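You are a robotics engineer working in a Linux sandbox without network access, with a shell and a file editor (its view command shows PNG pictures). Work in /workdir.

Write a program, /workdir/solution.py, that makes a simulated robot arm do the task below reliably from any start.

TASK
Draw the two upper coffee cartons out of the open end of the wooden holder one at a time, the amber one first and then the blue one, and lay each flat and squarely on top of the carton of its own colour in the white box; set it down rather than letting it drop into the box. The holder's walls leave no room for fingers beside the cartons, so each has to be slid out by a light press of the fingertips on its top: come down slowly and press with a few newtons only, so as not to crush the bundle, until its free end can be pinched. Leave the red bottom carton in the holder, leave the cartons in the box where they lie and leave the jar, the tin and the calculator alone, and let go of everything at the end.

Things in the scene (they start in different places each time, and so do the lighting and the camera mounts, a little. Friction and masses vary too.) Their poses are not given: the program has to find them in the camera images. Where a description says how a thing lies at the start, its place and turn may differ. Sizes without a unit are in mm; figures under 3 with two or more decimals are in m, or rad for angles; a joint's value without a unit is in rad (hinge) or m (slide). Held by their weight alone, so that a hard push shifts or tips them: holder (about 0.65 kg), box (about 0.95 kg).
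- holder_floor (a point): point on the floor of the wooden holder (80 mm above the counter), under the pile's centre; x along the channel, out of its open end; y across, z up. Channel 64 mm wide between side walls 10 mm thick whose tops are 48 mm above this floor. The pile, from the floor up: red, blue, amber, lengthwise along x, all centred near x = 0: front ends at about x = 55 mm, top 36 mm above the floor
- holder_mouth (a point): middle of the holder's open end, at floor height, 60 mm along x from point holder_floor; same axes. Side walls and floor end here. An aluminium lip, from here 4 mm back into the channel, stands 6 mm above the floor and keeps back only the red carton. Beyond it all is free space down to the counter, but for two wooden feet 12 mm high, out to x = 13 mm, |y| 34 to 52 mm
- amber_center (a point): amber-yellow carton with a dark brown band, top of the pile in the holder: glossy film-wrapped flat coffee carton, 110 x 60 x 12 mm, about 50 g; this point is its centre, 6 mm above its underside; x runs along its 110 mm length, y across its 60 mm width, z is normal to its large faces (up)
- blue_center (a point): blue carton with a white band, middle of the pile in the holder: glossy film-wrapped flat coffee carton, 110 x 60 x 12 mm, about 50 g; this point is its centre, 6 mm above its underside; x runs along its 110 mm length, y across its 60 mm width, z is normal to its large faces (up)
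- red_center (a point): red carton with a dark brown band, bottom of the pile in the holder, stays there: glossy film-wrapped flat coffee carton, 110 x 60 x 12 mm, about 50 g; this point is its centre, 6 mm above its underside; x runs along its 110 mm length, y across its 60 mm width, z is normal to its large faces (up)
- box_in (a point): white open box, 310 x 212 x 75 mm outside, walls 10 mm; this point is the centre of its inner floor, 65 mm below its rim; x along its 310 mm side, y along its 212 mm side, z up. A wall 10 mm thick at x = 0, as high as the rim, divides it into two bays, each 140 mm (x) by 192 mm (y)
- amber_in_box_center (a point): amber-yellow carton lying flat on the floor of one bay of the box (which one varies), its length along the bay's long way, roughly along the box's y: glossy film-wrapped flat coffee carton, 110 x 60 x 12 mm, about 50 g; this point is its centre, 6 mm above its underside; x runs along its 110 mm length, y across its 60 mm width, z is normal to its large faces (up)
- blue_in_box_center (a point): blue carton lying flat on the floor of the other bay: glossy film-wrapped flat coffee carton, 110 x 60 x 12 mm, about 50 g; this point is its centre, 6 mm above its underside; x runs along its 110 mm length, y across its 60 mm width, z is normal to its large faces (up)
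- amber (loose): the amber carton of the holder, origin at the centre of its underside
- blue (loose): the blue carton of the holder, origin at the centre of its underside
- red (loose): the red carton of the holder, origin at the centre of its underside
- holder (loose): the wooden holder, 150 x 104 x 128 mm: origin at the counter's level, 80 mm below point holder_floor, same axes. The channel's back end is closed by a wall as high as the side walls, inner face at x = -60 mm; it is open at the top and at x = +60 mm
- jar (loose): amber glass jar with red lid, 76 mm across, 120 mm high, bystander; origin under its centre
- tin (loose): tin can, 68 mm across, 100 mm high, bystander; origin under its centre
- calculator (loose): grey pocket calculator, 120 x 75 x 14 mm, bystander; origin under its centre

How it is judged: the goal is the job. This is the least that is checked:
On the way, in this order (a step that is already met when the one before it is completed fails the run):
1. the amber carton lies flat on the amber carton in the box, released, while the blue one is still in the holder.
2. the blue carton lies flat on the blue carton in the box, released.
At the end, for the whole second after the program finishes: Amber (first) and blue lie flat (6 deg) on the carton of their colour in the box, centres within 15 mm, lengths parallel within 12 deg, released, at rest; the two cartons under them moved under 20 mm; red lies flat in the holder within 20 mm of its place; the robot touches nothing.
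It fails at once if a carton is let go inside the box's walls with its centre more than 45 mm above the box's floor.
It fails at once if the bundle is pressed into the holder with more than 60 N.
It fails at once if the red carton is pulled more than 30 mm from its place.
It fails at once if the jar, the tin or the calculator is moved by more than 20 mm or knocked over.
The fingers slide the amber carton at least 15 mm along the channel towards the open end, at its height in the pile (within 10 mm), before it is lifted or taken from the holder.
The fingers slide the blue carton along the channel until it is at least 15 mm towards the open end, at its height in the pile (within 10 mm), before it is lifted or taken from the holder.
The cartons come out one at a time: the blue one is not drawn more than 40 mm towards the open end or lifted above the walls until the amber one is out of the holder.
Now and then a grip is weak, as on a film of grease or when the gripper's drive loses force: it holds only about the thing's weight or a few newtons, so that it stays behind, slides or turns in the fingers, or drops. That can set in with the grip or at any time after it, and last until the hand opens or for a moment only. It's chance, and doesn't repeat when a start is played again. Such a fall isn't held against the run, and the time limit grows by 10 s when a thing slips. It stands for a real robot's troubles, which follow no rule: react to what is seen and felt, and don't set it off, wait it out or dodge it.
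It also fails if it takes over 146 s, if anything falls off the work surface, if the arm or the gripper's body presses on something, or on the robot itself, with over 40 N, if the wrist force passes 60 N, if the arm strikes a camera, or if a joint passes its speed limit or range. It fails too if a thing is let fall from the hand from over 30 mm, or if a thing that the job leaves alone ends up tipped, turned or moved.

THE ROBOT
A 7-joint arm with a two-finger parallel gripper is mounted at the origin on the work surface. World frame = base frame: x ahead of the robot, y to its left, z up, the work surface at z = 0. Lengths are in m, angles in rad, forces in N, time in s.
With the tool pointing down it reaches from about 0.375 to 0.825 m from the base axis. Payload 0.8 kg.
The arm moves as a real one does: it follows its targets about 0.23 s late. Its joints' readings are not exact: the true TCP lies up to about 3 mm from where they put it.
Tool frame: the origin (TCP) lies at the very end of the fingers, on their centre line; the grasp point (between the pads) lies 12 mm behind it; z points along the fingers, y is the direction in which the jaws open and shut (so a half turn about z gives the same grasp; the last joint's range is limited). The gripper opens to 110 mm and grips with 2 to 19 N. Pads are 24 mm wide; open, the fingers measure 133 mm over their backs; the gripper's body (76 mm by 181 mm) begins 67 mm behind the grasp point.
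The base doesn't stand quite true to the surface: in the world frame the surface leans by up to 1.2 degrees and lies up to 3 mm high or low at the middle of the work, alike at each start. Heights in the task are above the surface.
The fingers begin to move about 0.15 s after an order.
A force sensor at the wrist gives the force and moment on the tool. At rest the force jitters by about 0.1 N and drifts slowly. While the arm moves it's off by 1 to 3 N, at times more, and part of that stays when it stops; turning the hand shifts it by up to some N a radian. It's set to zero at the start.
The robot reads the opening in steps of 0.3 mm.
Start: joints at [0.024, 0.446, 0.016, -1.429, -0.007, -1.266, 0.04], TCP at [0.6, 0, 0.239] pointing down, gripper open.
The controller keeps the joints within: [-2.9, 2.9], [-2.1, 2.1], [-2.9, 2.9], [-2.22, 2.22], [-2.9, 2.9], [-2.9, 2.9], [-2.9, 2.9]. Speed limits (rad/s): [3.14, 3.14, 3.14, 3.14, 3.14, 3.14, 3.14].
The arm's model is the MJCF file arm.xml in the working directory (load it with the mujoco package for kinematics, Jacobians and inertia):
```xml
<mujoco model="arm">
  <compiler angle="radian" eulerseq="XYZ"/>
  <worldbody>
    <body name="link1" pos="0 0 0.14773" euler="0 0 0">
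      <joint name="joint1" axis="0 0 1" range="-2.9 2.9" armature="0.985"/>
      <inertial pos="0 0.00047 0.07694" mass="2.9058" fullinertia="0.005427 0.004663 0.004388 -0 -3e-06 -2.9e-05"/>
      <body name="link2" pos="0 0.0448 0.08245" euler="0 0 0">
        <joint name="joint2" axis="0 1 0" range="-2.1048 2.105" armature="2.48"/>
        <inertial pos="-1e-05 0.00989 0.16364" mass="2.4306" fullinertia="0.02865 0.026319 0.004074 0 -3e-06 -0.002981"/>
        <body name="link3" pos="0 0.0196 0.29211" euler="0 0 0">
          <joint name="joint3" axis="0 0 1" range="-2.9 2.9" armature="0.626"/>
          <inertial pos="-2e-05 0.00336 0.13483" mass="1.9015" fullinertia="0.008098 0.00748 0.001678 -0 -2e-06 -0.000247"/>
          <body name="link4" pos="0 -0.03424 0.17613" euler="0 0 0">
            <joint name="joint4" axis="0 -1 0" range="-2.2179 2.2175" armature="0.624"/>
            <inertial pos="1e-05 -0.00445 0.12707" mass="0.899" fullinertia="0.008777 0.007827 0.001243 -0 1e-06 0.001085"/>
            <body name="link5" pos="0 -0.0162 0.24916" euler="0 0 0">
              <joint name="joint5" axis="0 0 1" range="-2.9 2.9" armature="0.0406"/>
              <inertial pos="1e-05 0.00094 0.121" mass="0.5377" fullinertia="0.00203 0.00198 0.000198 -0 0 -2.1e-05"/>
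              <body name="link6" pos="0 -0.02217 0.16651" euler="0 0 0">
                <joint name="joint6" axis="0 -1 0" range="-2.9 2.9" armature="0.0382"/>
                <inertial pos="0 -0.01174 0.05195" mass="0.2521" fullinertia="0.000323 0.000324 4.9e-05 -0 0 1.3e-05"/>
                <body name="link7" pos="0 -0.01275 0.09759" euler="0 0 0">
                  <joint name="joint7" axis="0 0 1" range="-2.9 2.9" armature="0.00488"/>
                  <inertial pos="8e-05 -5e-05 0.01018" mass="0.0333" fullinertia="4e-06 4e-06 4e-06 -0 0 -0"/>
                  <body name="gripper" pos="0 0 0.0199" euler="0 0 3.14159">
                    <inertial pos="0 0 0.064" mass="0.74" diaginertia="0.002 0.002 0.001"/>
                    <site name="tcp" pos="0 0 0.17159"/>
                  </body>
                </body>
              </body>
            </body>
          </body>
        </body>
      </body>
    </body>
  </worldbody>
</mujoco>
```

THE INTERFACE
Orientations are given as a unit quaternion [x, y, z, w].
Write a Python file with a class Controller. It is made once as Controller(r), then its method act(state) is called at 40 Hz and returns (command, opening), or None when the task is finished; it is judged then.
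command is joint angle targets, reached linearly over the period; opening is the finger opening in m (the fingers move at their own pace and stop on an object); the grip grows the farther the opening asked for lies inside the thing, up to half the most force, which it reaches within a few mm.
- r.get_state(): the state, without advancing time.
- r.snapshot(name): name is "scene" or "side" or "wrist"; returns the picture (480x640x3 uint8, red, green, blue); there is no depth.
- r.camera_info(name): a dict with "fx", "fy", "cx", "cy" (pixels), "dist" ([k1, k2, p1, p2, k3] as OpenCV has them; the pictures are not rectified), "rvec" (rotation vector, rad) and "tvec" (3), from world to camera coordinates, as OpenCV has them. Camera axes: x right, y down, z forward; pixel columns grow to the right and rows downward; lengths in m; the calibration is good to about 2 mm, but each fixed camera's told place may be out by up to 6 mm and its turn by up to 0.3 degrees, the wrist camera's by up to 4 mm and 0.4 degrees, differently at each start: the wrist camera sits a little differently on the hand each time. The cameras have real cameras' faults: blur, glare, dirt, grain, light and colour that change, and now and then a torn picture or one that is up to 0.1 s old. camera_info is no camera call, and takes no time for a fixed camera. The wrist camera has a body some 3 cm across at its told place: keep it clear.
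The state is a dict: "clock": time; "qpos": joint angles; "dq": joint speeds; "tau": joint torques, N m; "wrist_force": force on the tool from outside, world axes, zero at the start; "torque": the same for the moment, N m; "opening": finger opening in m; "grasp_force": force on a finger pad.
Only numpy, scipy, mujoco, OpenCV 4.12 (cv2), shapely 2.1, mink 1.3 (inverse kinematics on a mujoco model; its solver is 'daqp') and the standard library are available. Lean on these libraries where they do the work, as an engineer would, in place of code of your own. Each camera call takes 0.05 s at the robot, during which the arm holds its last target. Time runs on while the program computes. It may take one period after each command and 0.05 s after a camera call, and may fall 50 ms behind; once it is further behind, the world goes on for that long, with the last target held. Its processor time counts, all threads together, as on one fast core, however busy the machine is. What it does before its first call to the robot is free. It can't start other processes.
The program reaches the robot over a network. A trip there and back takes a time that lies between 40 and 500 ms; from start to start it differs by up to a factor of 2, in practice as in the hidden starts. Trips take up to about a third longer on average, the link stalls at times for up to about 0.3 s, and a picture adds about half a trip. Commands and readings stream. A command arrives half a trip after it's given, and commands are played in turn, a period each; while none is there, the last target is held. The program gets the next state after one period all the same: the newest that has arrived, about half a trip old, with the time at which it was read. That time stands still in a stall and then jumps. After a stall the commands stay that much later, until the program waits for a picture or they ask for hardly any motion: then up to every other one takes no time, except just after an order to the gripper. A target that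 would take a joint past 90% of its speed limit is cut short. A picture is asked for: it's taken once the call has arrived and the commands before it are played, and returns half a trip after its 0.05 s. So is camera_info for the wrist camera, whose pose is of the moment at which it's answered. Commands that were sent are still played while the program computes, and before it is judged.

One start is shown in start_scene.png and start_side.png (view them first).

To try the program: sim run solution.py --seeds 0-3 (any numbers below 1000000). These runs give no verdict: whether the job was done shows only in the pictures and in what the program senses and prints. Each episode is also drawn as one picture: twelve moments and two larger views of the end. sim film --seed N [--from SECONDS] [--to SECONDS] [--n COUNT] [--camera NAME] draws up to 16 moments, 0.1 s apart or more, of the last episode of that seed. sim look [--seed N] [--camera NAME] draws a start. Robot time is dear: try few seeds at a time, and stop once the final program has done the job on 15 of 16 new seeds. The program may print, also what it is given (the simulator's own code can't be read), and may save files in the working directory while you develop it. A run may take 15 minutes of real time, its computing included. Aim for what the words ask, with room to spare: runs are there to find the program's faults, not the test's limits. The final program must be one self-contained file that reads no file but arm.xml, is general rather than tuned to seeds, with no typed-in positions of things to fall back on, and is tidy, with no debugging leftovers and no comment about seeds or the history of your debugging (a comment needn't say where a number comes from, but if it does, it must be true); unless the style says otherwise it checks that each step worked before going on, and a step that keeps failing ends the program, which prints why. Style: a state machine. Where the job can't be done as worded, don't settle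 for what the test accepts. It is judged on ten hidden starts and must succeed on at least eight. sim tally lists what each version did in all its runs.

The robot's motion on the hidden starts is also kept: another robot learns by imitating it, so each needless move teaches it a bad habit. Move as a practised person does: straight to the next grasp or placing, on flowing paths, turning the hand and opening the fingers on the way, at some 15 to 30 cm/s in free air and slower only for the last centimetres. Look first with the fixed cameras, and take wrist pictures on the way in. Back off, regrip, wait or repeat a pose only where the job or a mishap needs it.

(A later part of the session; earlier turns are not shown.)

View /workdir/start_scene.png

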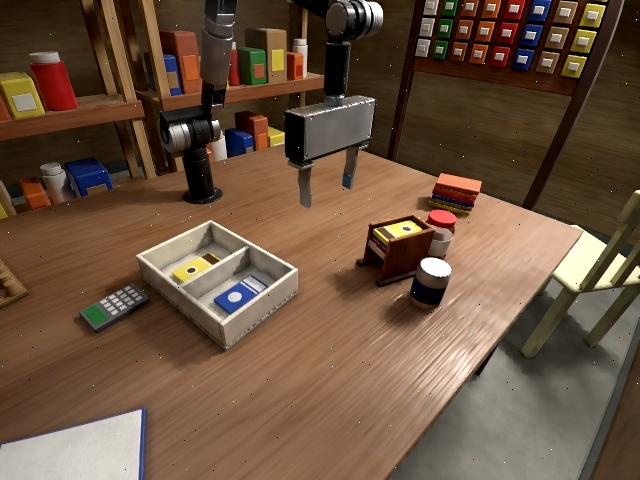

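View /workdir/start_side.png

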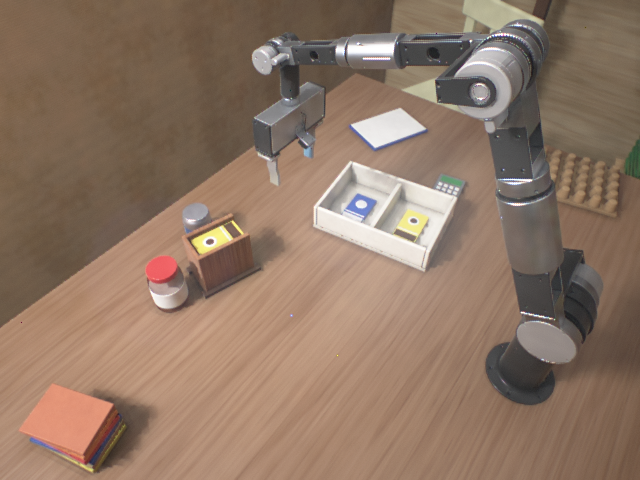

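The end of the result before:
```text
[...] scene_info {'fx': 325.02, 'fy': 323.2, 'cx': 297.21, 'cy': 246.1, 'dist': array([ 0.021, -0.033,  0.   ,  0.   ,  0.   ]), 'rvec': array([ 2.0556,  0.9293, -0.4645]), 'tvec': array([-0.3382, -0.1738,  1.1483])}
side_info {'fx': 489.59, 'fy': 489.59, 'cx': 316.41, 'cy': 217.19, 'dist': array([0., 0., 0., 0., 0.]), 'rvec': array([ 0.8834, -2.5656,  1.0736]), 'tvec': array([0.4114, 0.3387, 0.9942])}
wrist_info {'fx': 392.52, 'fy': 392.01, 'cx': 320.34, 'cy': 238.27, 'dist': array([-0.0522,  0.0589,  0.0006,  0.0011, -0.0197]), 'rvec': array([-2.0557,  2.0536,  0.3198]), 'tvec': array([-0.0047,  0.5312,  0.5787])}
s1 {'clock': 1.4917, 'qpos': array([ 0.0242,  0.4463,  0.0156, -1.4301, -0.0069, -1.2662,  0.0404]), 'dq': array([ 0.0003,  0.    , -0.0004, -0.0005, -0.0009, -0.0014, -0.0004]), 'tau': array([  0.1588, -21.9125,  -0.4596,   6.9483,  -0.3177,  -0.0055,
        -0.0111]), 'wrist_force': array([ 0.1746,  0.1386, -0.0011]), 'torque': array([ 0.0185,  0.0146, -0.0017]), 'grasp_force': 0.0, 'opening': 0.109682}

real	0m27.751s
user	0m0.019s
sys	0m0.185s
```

```bash
cd /workdir; cat > v.py <<'E'
import pickle,glob,numpy as np,cv2,mujoco
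from scipy.spatial.transform import Rotation as R
np.set_printoptions(precision=4,suppress=True,linewidth=160)
D=[pickle.load(open(f,'rb')) for f in sorted(glob.glob('data/start*'))]
m=mujoco.MjModel.from_xml_path('arm.xml');dd=mujoco.MjData(m)
for d in D:
    dd.qpos[:]=d['s1']['qpos'];mujoco.mj_kinematics(m,dd);p=dd.site_xpos[0];Rt=dd.site_xmat[0].reshape(3,3)
    o=[]
    for c in('scene','side','wrist'):
        i=d[c+'_info'];Rc=R.from_rotvec(i['rvec']).as_matrix();C=-Rc.T@i['tvec'];o.append(C)
    print(o[0],o[1],Rt.T@(C-p),R.from_matrix(Rt.T@Rc.T).as_euler('xyz',degrees=True),i['fx'],i['cx'])
print(p,Rt,Rt.T@Rc.T)
for c in('scene','side','wrist'):
    I=[d[c][:,:,::-1] for d in D]
    cv2.imwrite(f'm_{c}.png',np.vstack([np.hstack(I[k:k+3]) for k in range(0,12,3)]))
E
python v.py
```

View /workdir/m_side.png

View /workdir/m_wrist.png

View /workdir/m_scene.png

```text
[ 0.9912 -0.4211  0.5509] [0.0647 0.6315 0.9324] [ 0.0823  0.0039 -0.1517] [-17.6583   0.0172  89.9362] 392.52 320.34
[ 1.0083 -0.4206  0.5504] [0.0798 0.6329 0.9227] [ 0.0823  0.0039 -0.1517] [-17.6572   0.0188  89.935 ] 392.52 320.34
[ 1.0028 -0.4266  0.5568] [0.0797 0.6205 0.9243] [ 0.0823  0.0039 -0.1517] [-17.6573   0.0184  89.9369] 392.52 320.34
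[ 1.0187 -0.4473  0.5564] [0.0632 0.6231 0.9286] [ 0.0823  0.0039 -0.1516] [-17.6579   0.0183  89.9376] 392.52 320.34
[ 1.0308 -0.4277  0.5523] [0.0689 0.6202 0.9428] [ 0.0823  0.0039 -0.1517] [-17.6575   0.018   89.9363] 392.52 320.34
[ 1.0333 -0.4314  0.5462] [0.0572 0.6305 0.9242] [ 0.0823  0.004  -0.1516] [-17.6579   0.0189  89.9376] 392.52 320.34
[ 1.0208 -0.4193  0.5611] [0.0646 0.6466 0.9149] [ 0.0823  0.0039 -0.1517] [-17.6574   0.0192  89.937 ] 392.52 320.34
[ 0.9917 -0.4394  0.5329] [0.0565 0.6177 0.9218] [ 0.0823  0.0039 -0.1517] [-17.6582   0.0185  89.9362] 392.52 320.34
[ 0.9899 -0.4272  0.5598] [0.0554 0.644  0.9267] [ 0.0823  0.004  -0.1517] [-17.6564   0.0195  89.9361] 392.52 320.34
[ 1.0178 -0.4089  0.5495] [0.0896 0.6405 0.9221] [ 0.0823  0.004  -0.1517] [-17.6575   0.0186  89.9378] 392.52 320.34
[ 1.0293 -0.4343  0.5337] [0.0739 0.6463 0.9212] [ 0.0823  0.004  -0.1517] [-17.6575   0.0186  89.9376] 392.52 320.34
[ 1.0002 -0.4318  0.5657] [0.0801 0.6074 0.9341] [ 0.0823  0.0039 -0.1516] [-17.658    0.0191  89.937 ] 392.52 320.34
[0.5996 0.0001 0.2381] [[ 1.     -0.     -0.0009]
 [-0.     -1.      0.0002]
 [-0.0009 -0.0002 -1.    ]] [[ 0.0011 -0.9529 -0.3033]
 [ 1.      0.0009  0.0007]
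 [-0.0003 -0.3033  0.9529]]
```

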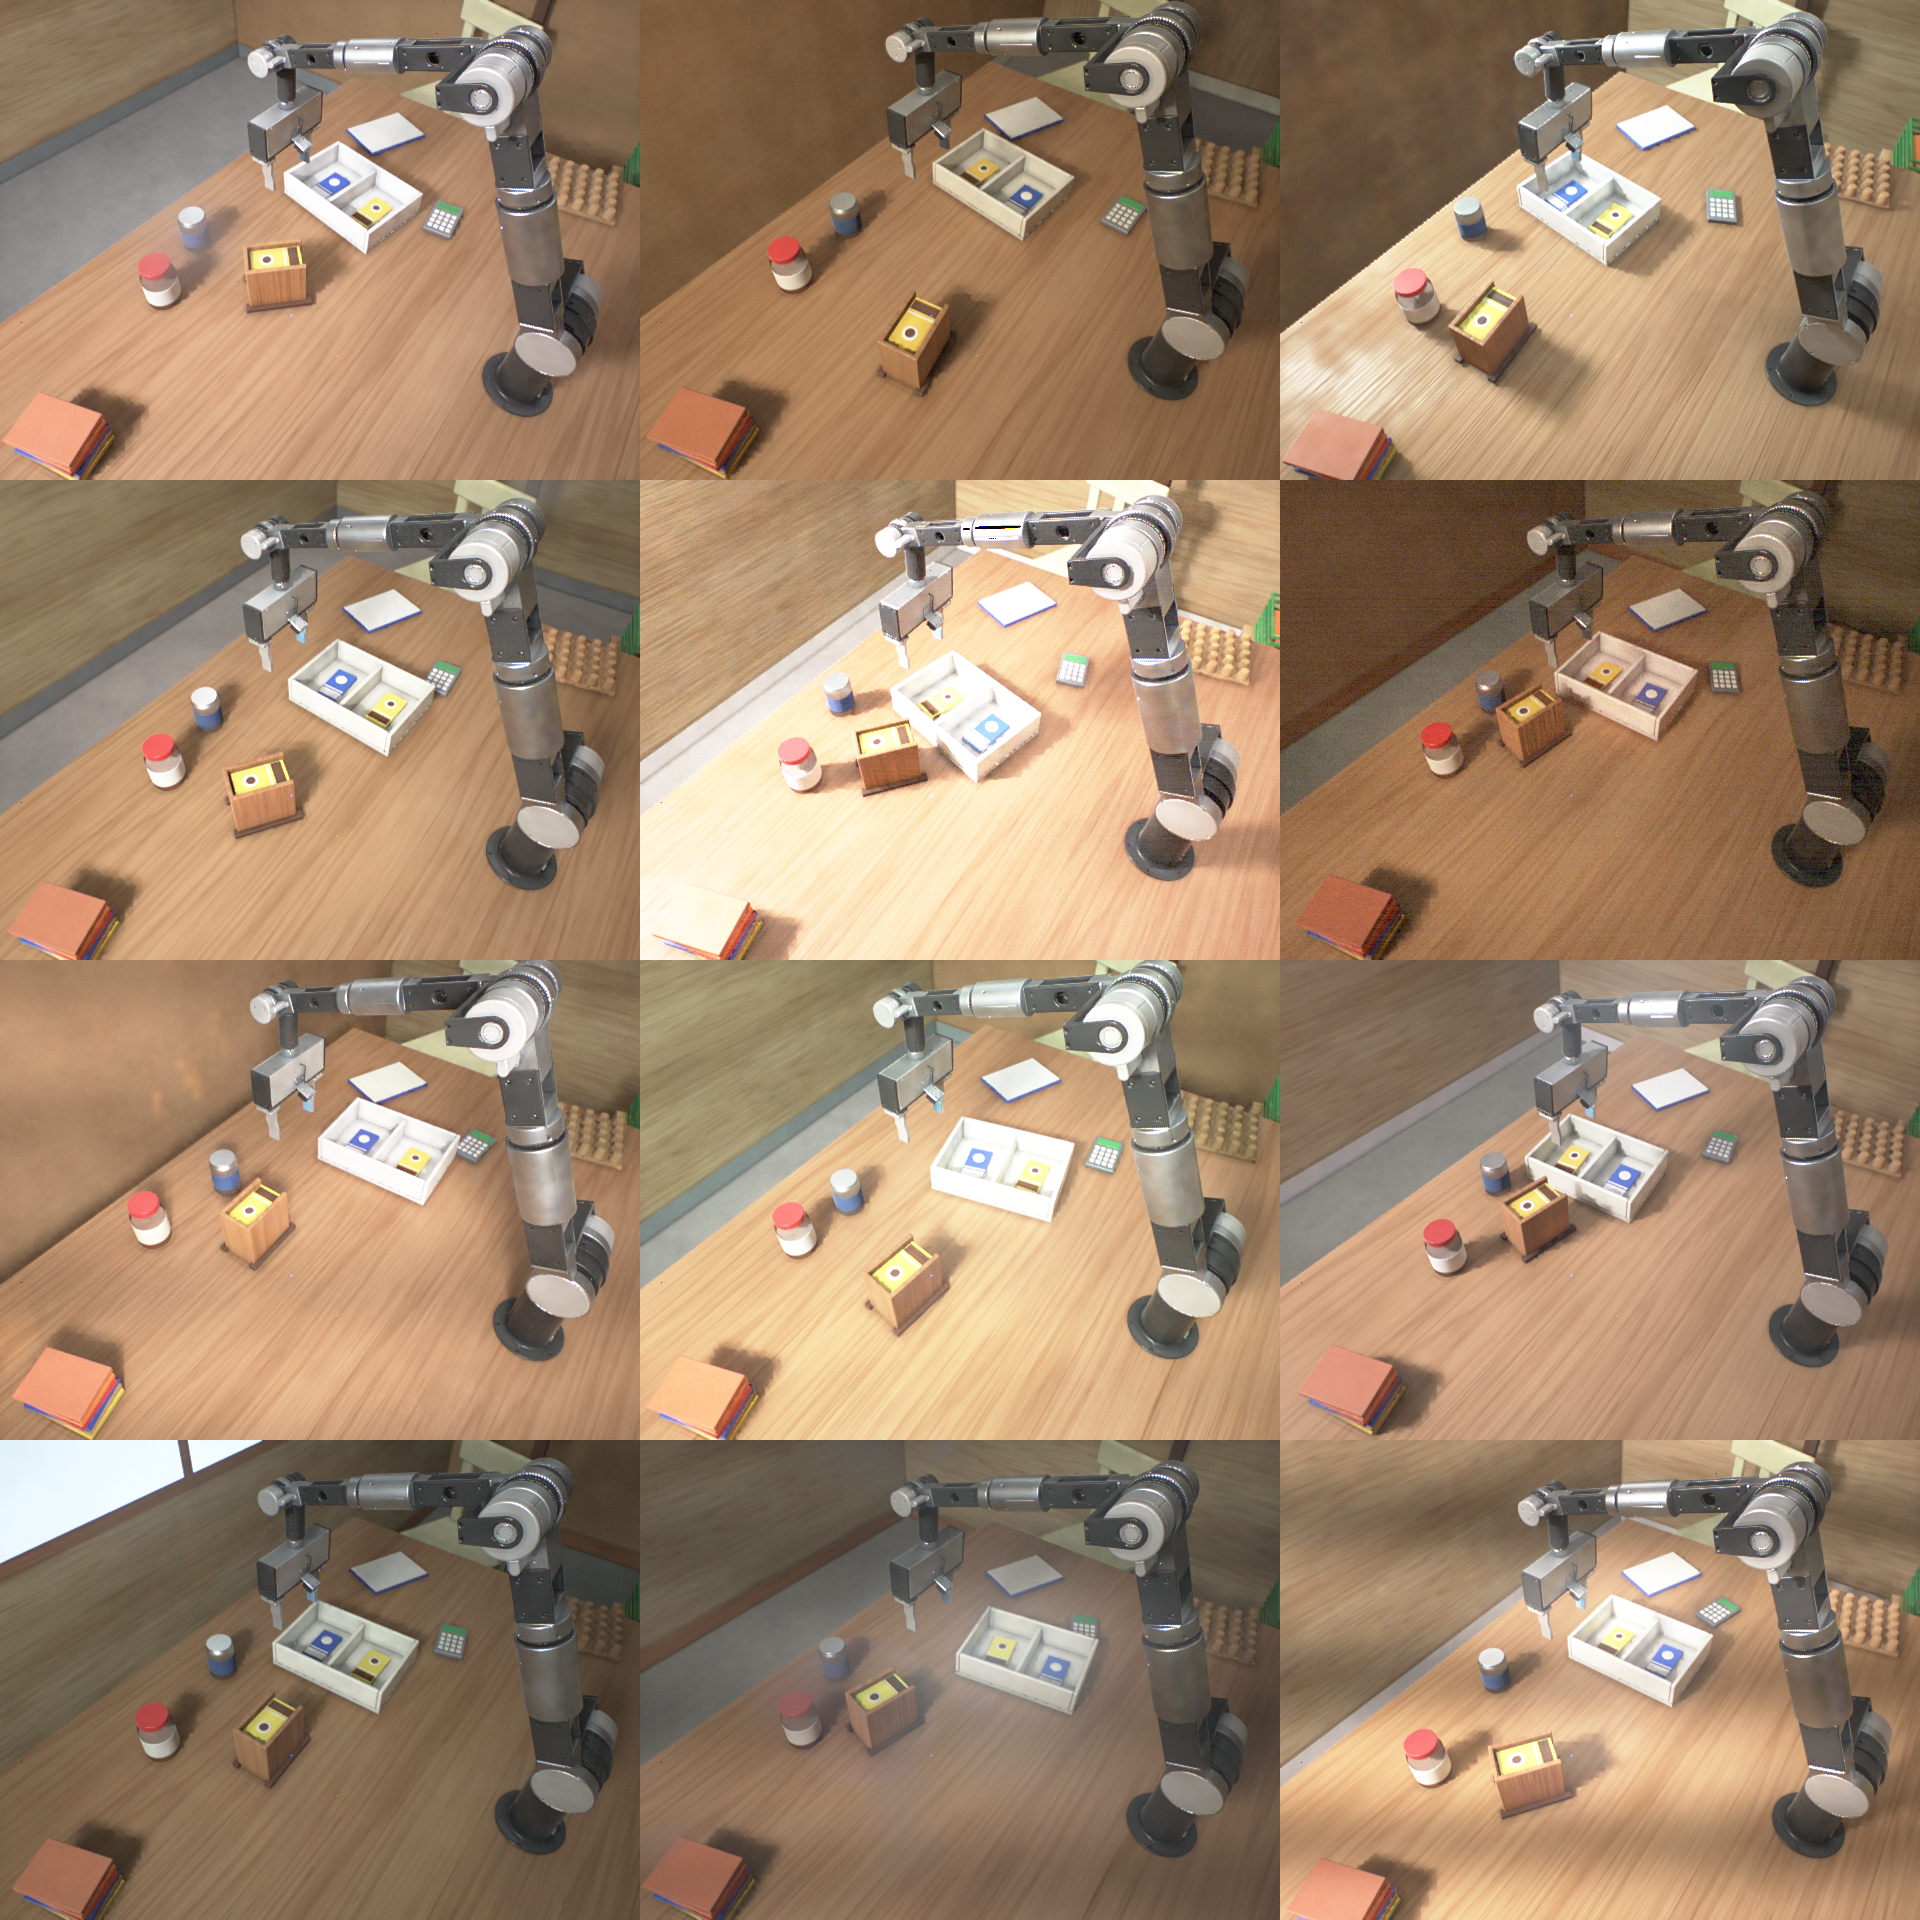

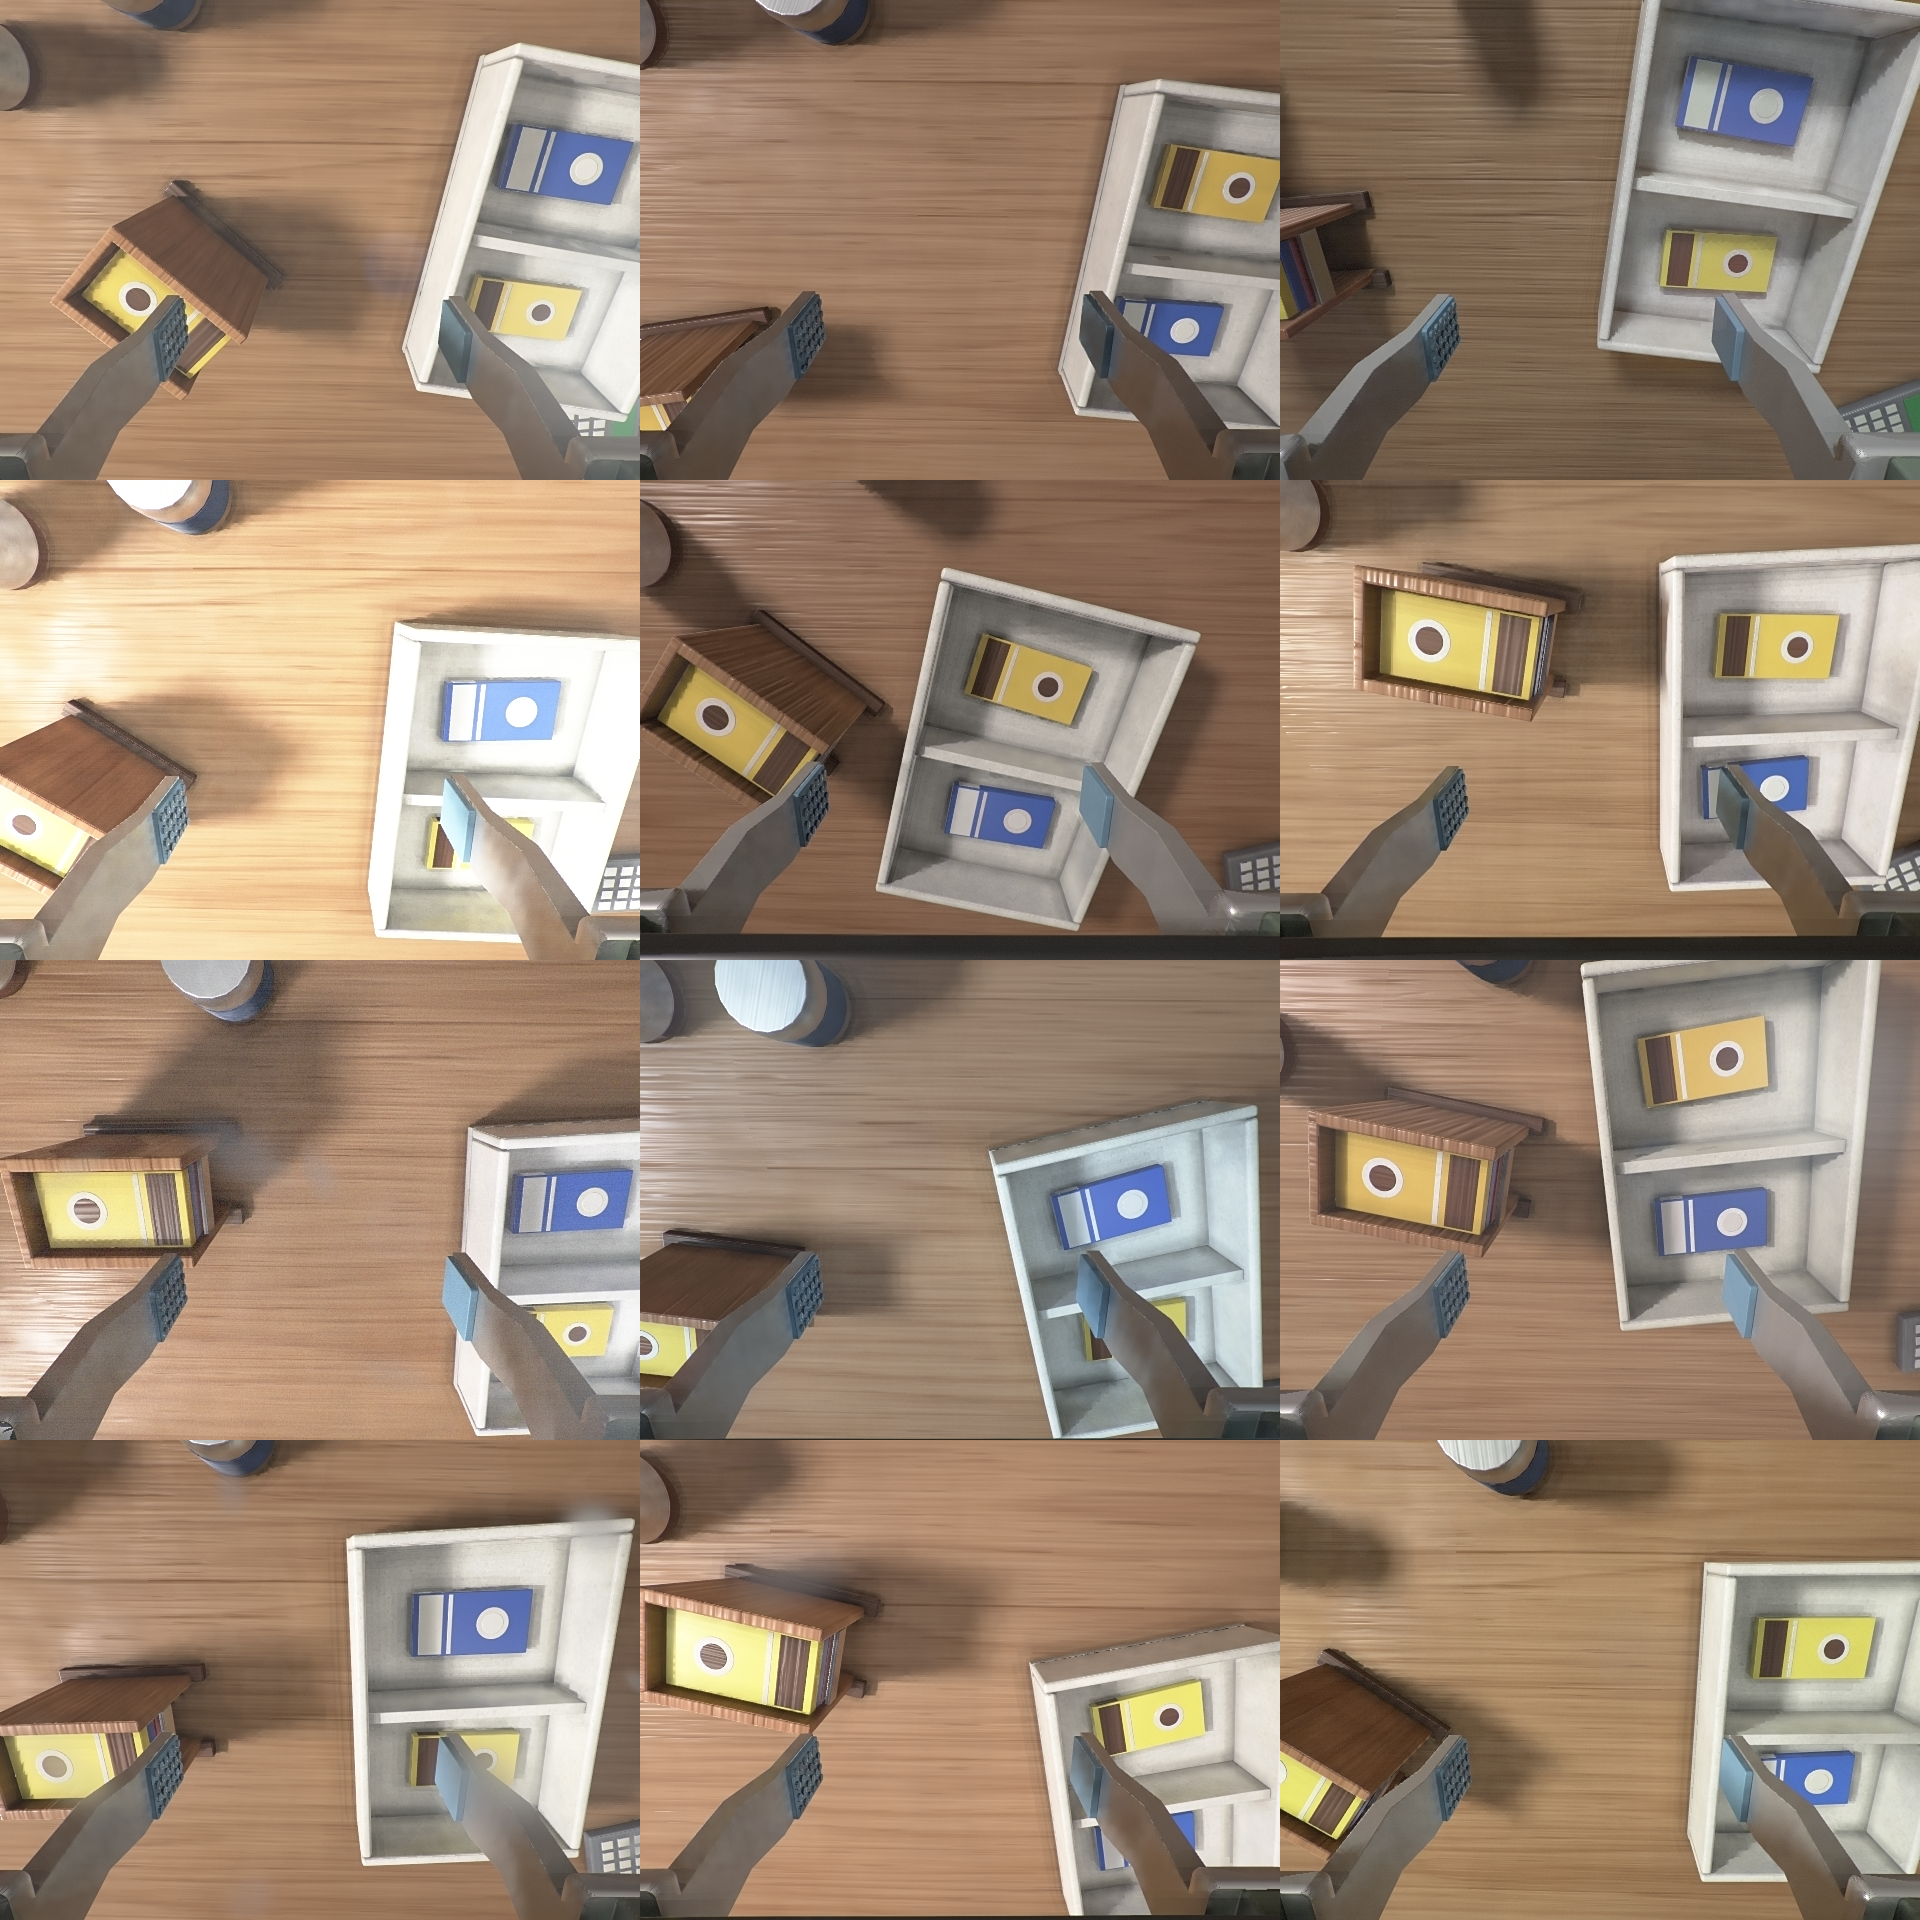

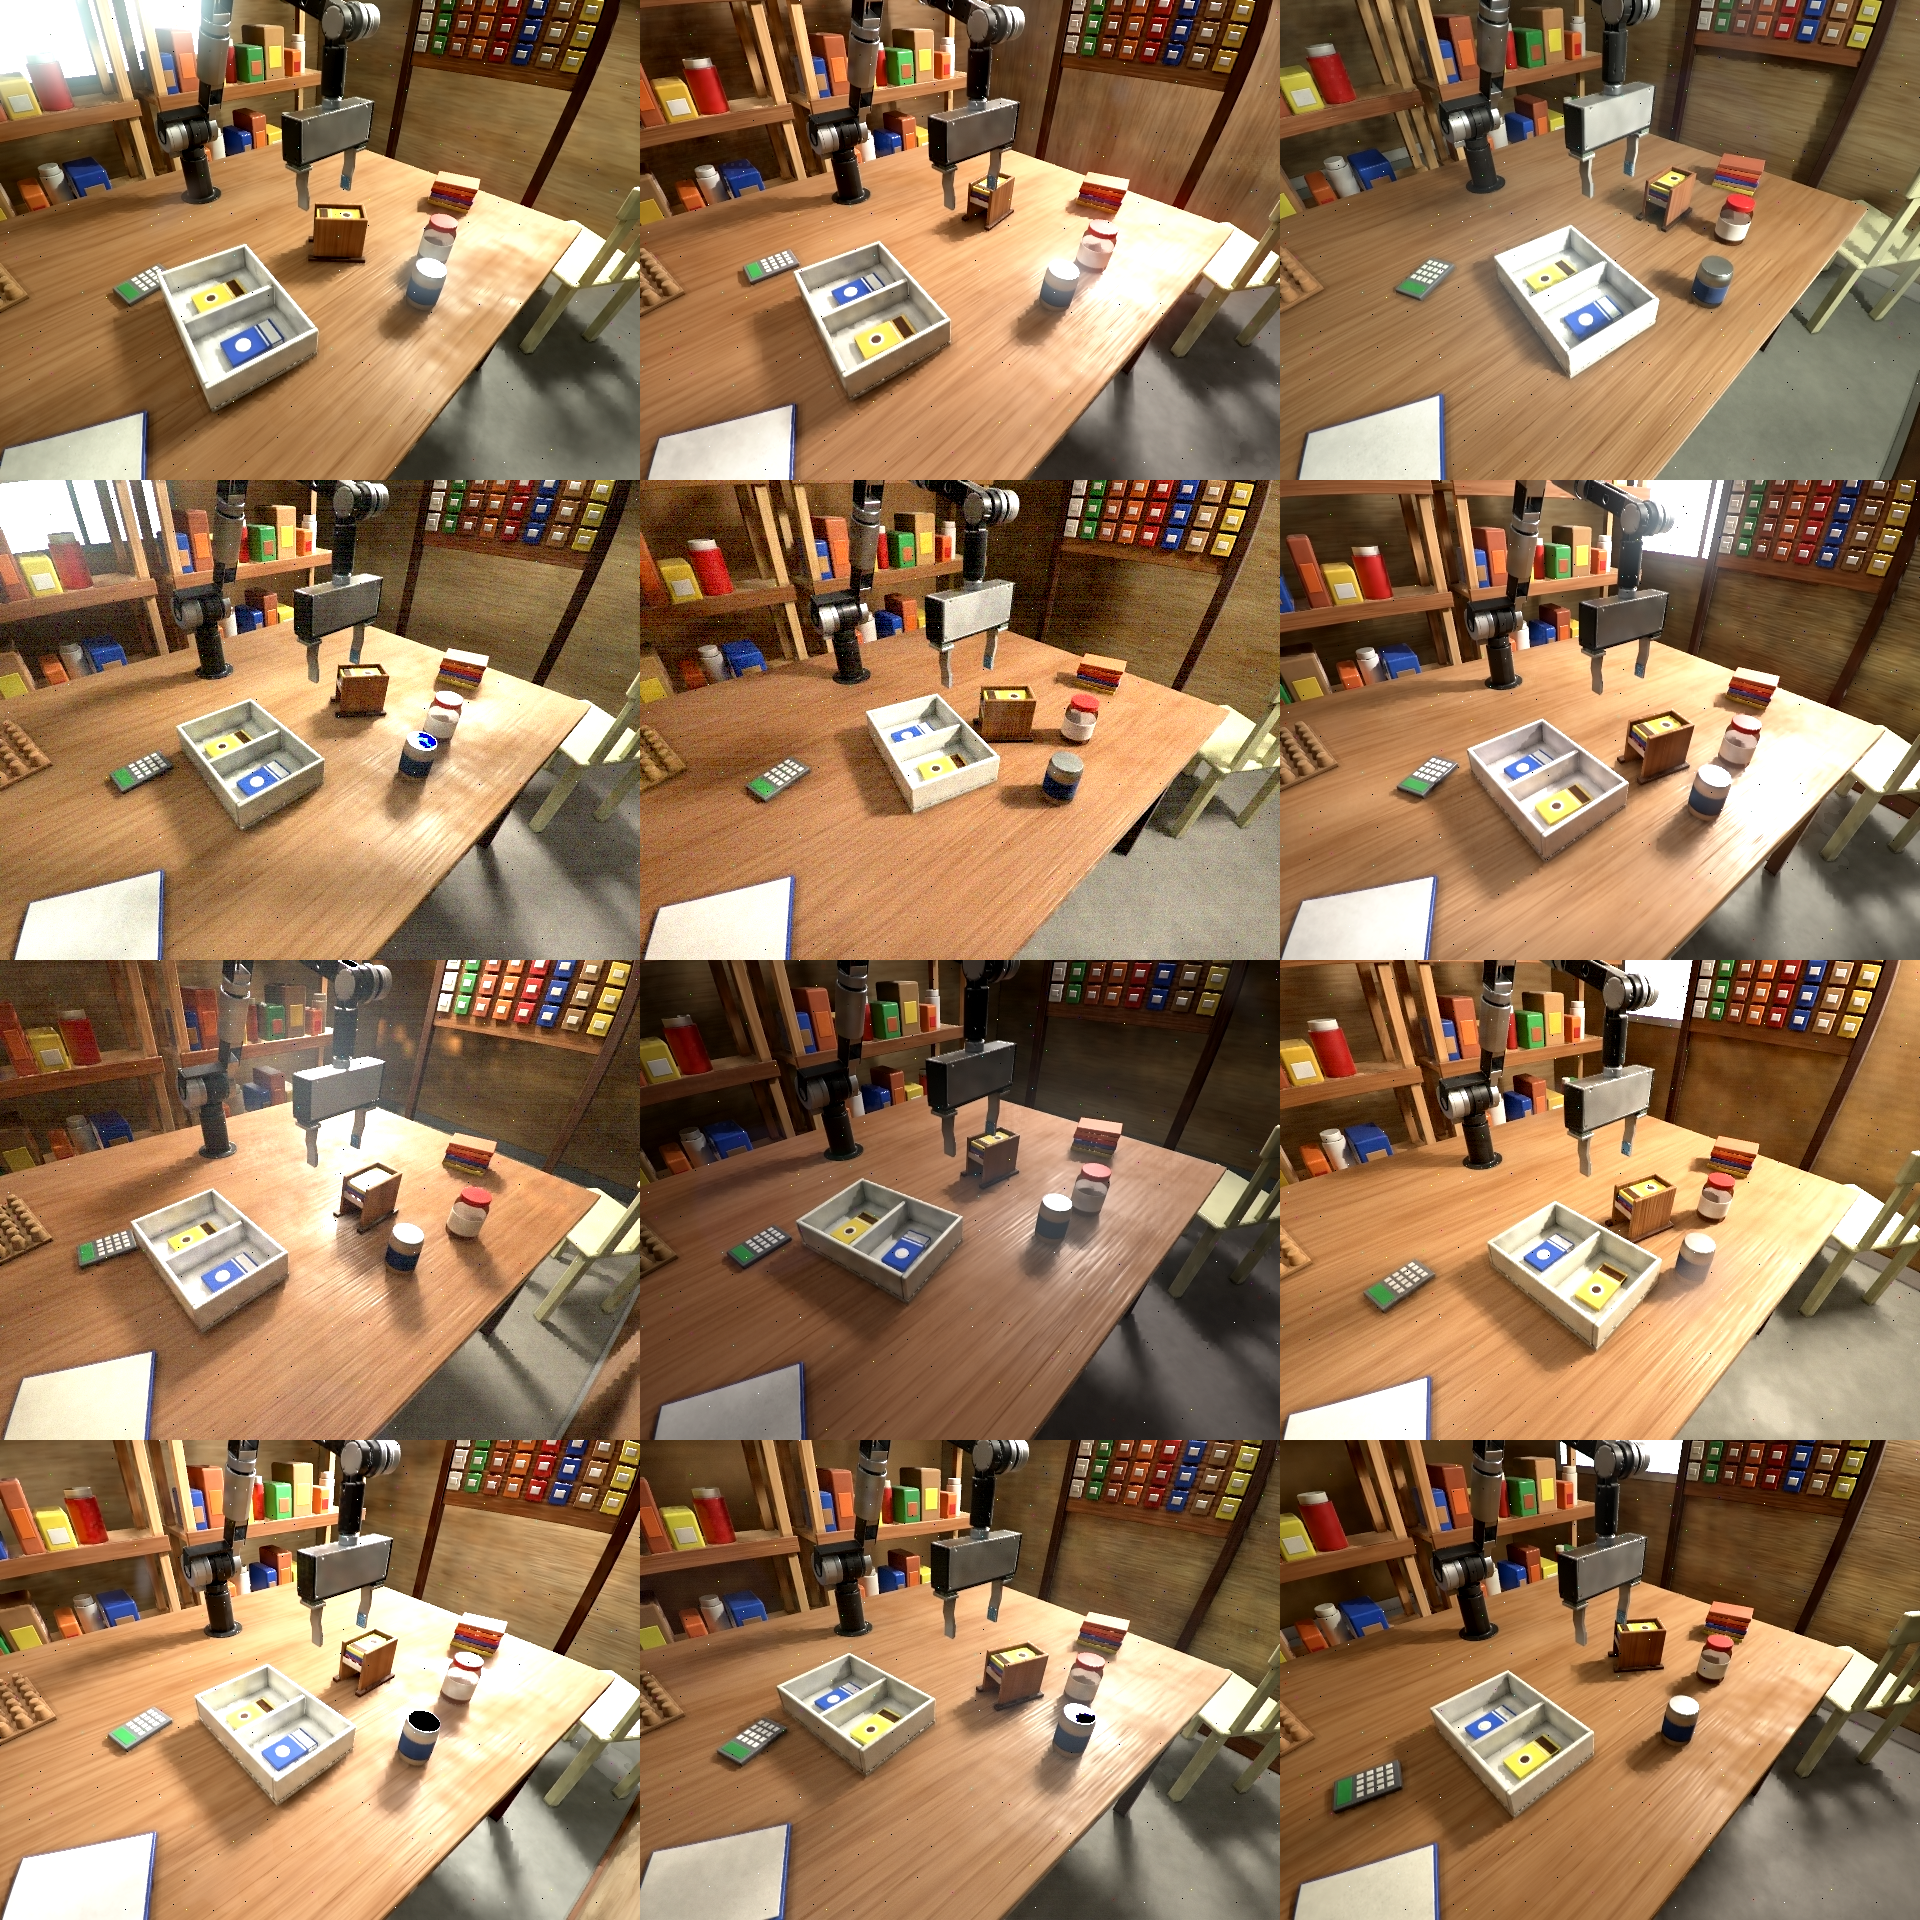

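```bash
cd /workdir; cat > v2.py <<'E'
import pickle,glob,numpy as np,cv2
D=[pickle.load(open(f,'rb')) for f in sorted(glob.glob('data/start*'))]
def proj(i,P): return cv2.projectPoints(np.ascontiguousarray(P.reshape(-1,3),float),i['rvec'],i['tvec'],np.array([[i['fx'],0,i['cx']],[0,i['fy'],i['cy']],[0,0,1]]),i['dist'])[0].reshape(P.shape[:-1]+(2,))
out=[]
for k,corn in ((5,[(441,134),(559,134),(551,197),(435,197)]),(2,[(410,56),(533,75),(514,146),(397,127)])):
    im=D[k]['wrist']
    x,y=np.mean(corn,0).astype(int)
    out.append(cv2.resize(im[y-60:y+60,x-85:x+85],None,fx=6,fy=6,interpolation=cv2.INTER_CUBIC))
im=D[5]['wrist']; a=cv2.resize(im[70:250,60:315],None,fx=4,fy=4,interpolation=cv2.INTER_CUBIC)
im=D[2]['wrist']; b=cv2.resize(np.hstack([im[280:400,120:205],im[280:400,410:495]]),None,fx=6,fy=6,interpolation=cv2.INTER_CUBIC)
cv2.imwrite('m.png',np.vstack([np.hstack(out),np.hstack([a,b])])[:,:,::-1])
E
python v2.py
```

View /workdir/m.png

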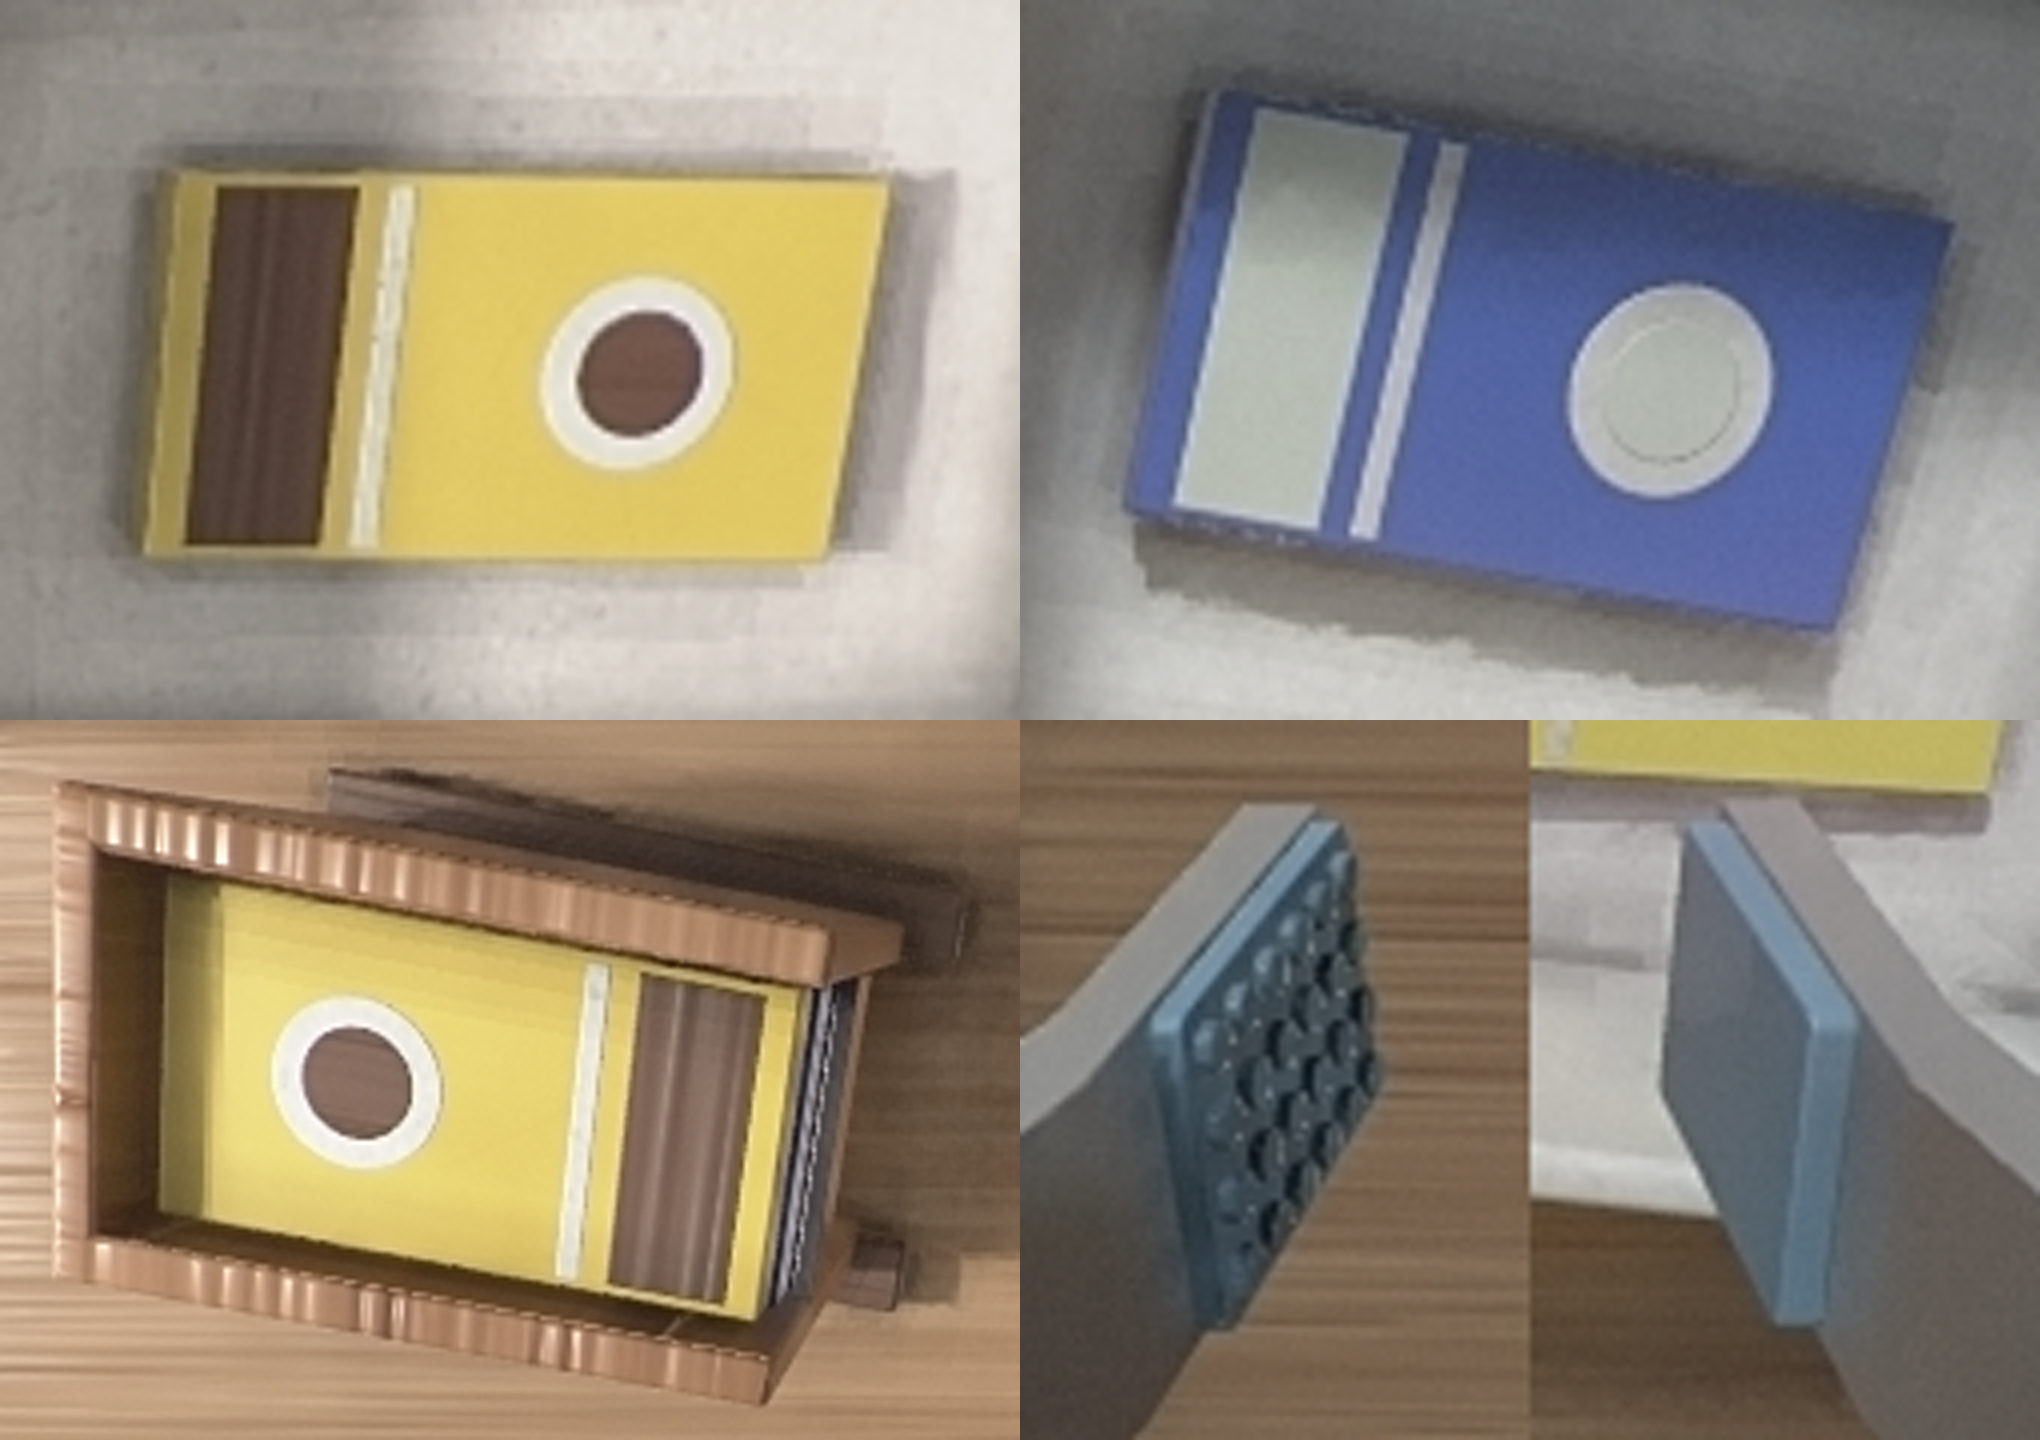

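```bash
cd /workdir; cat > v3.py <<'E'
import cv2,numpy as np
im=cv2.imread('m.png')
for src,pts in (([(891,180),(828,560),(144,555),(178,171)],[(218,186),(361,189),(321,546),(185,544),(386,187),(415,188),(378,548),(349,547),(539,375),(737,372),(640,276),(634,469),(577,374),(703,373)]),
  ([(1956,221),(1835,636),(1125,509),(1219,90)],[(1255,109),(1406,133),(1319,530),(1171,504),(1440,140),(1469,145),(1378,541),(1349,536),(1568,400),(1774,380),(1690,283),(1655,497)])):
    H=cv2.getPerspectiveTransform(np.float32(src),np.float32([(-55,-30),(-55,30),(55,30),(55,-30)]))
    print(np.round(cv2.perspectiveTransform(np.float32([pts]),H)[0],1).tolist())
E
python v3.py
```

```text
[[48.70000076293945, -27.799999237060547], [26.700000762939453, -27.600000381469727], [26.899999618530273, 28.299999237060547], [48.599998474121094, 28.200000762939453], [22.899999618530273, -28.0], [18.399999618530273, -27.899999618530273], [17.799999237060547, 28.600000381469727], [22.399999618530273, 28.399999618530273], [-4.400000095367432, 0.699999988079071], [-35.599998474121094, -0.10000000149011612], [-18.200000762939453, -14.899999618530273], [-21.5, 15.5], [-10.399999618530273, 0.4000000059604645], [-30.299999237060547, 0.10000000149011612]]
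[[49.20000076293945, -28.299999237060547], [26.700000762939453, -28.700000762939453], [25.399999618530273, 28.0], [48.29999923706055, 28.100000381469727], [21.600000381469727, -28.600000381469727], [17.299999237060547, -28.600000381469727], [16.200000762939453, 28.100000381469727], [20.700000762939453, 28.100000381469727], [-6.400000095367432, 3.5999999046325684], [-35.5, -4.199999809265137], [-19.5, -15.399999618530273], [-22.899999618530273, 14.899999618530273]]
```

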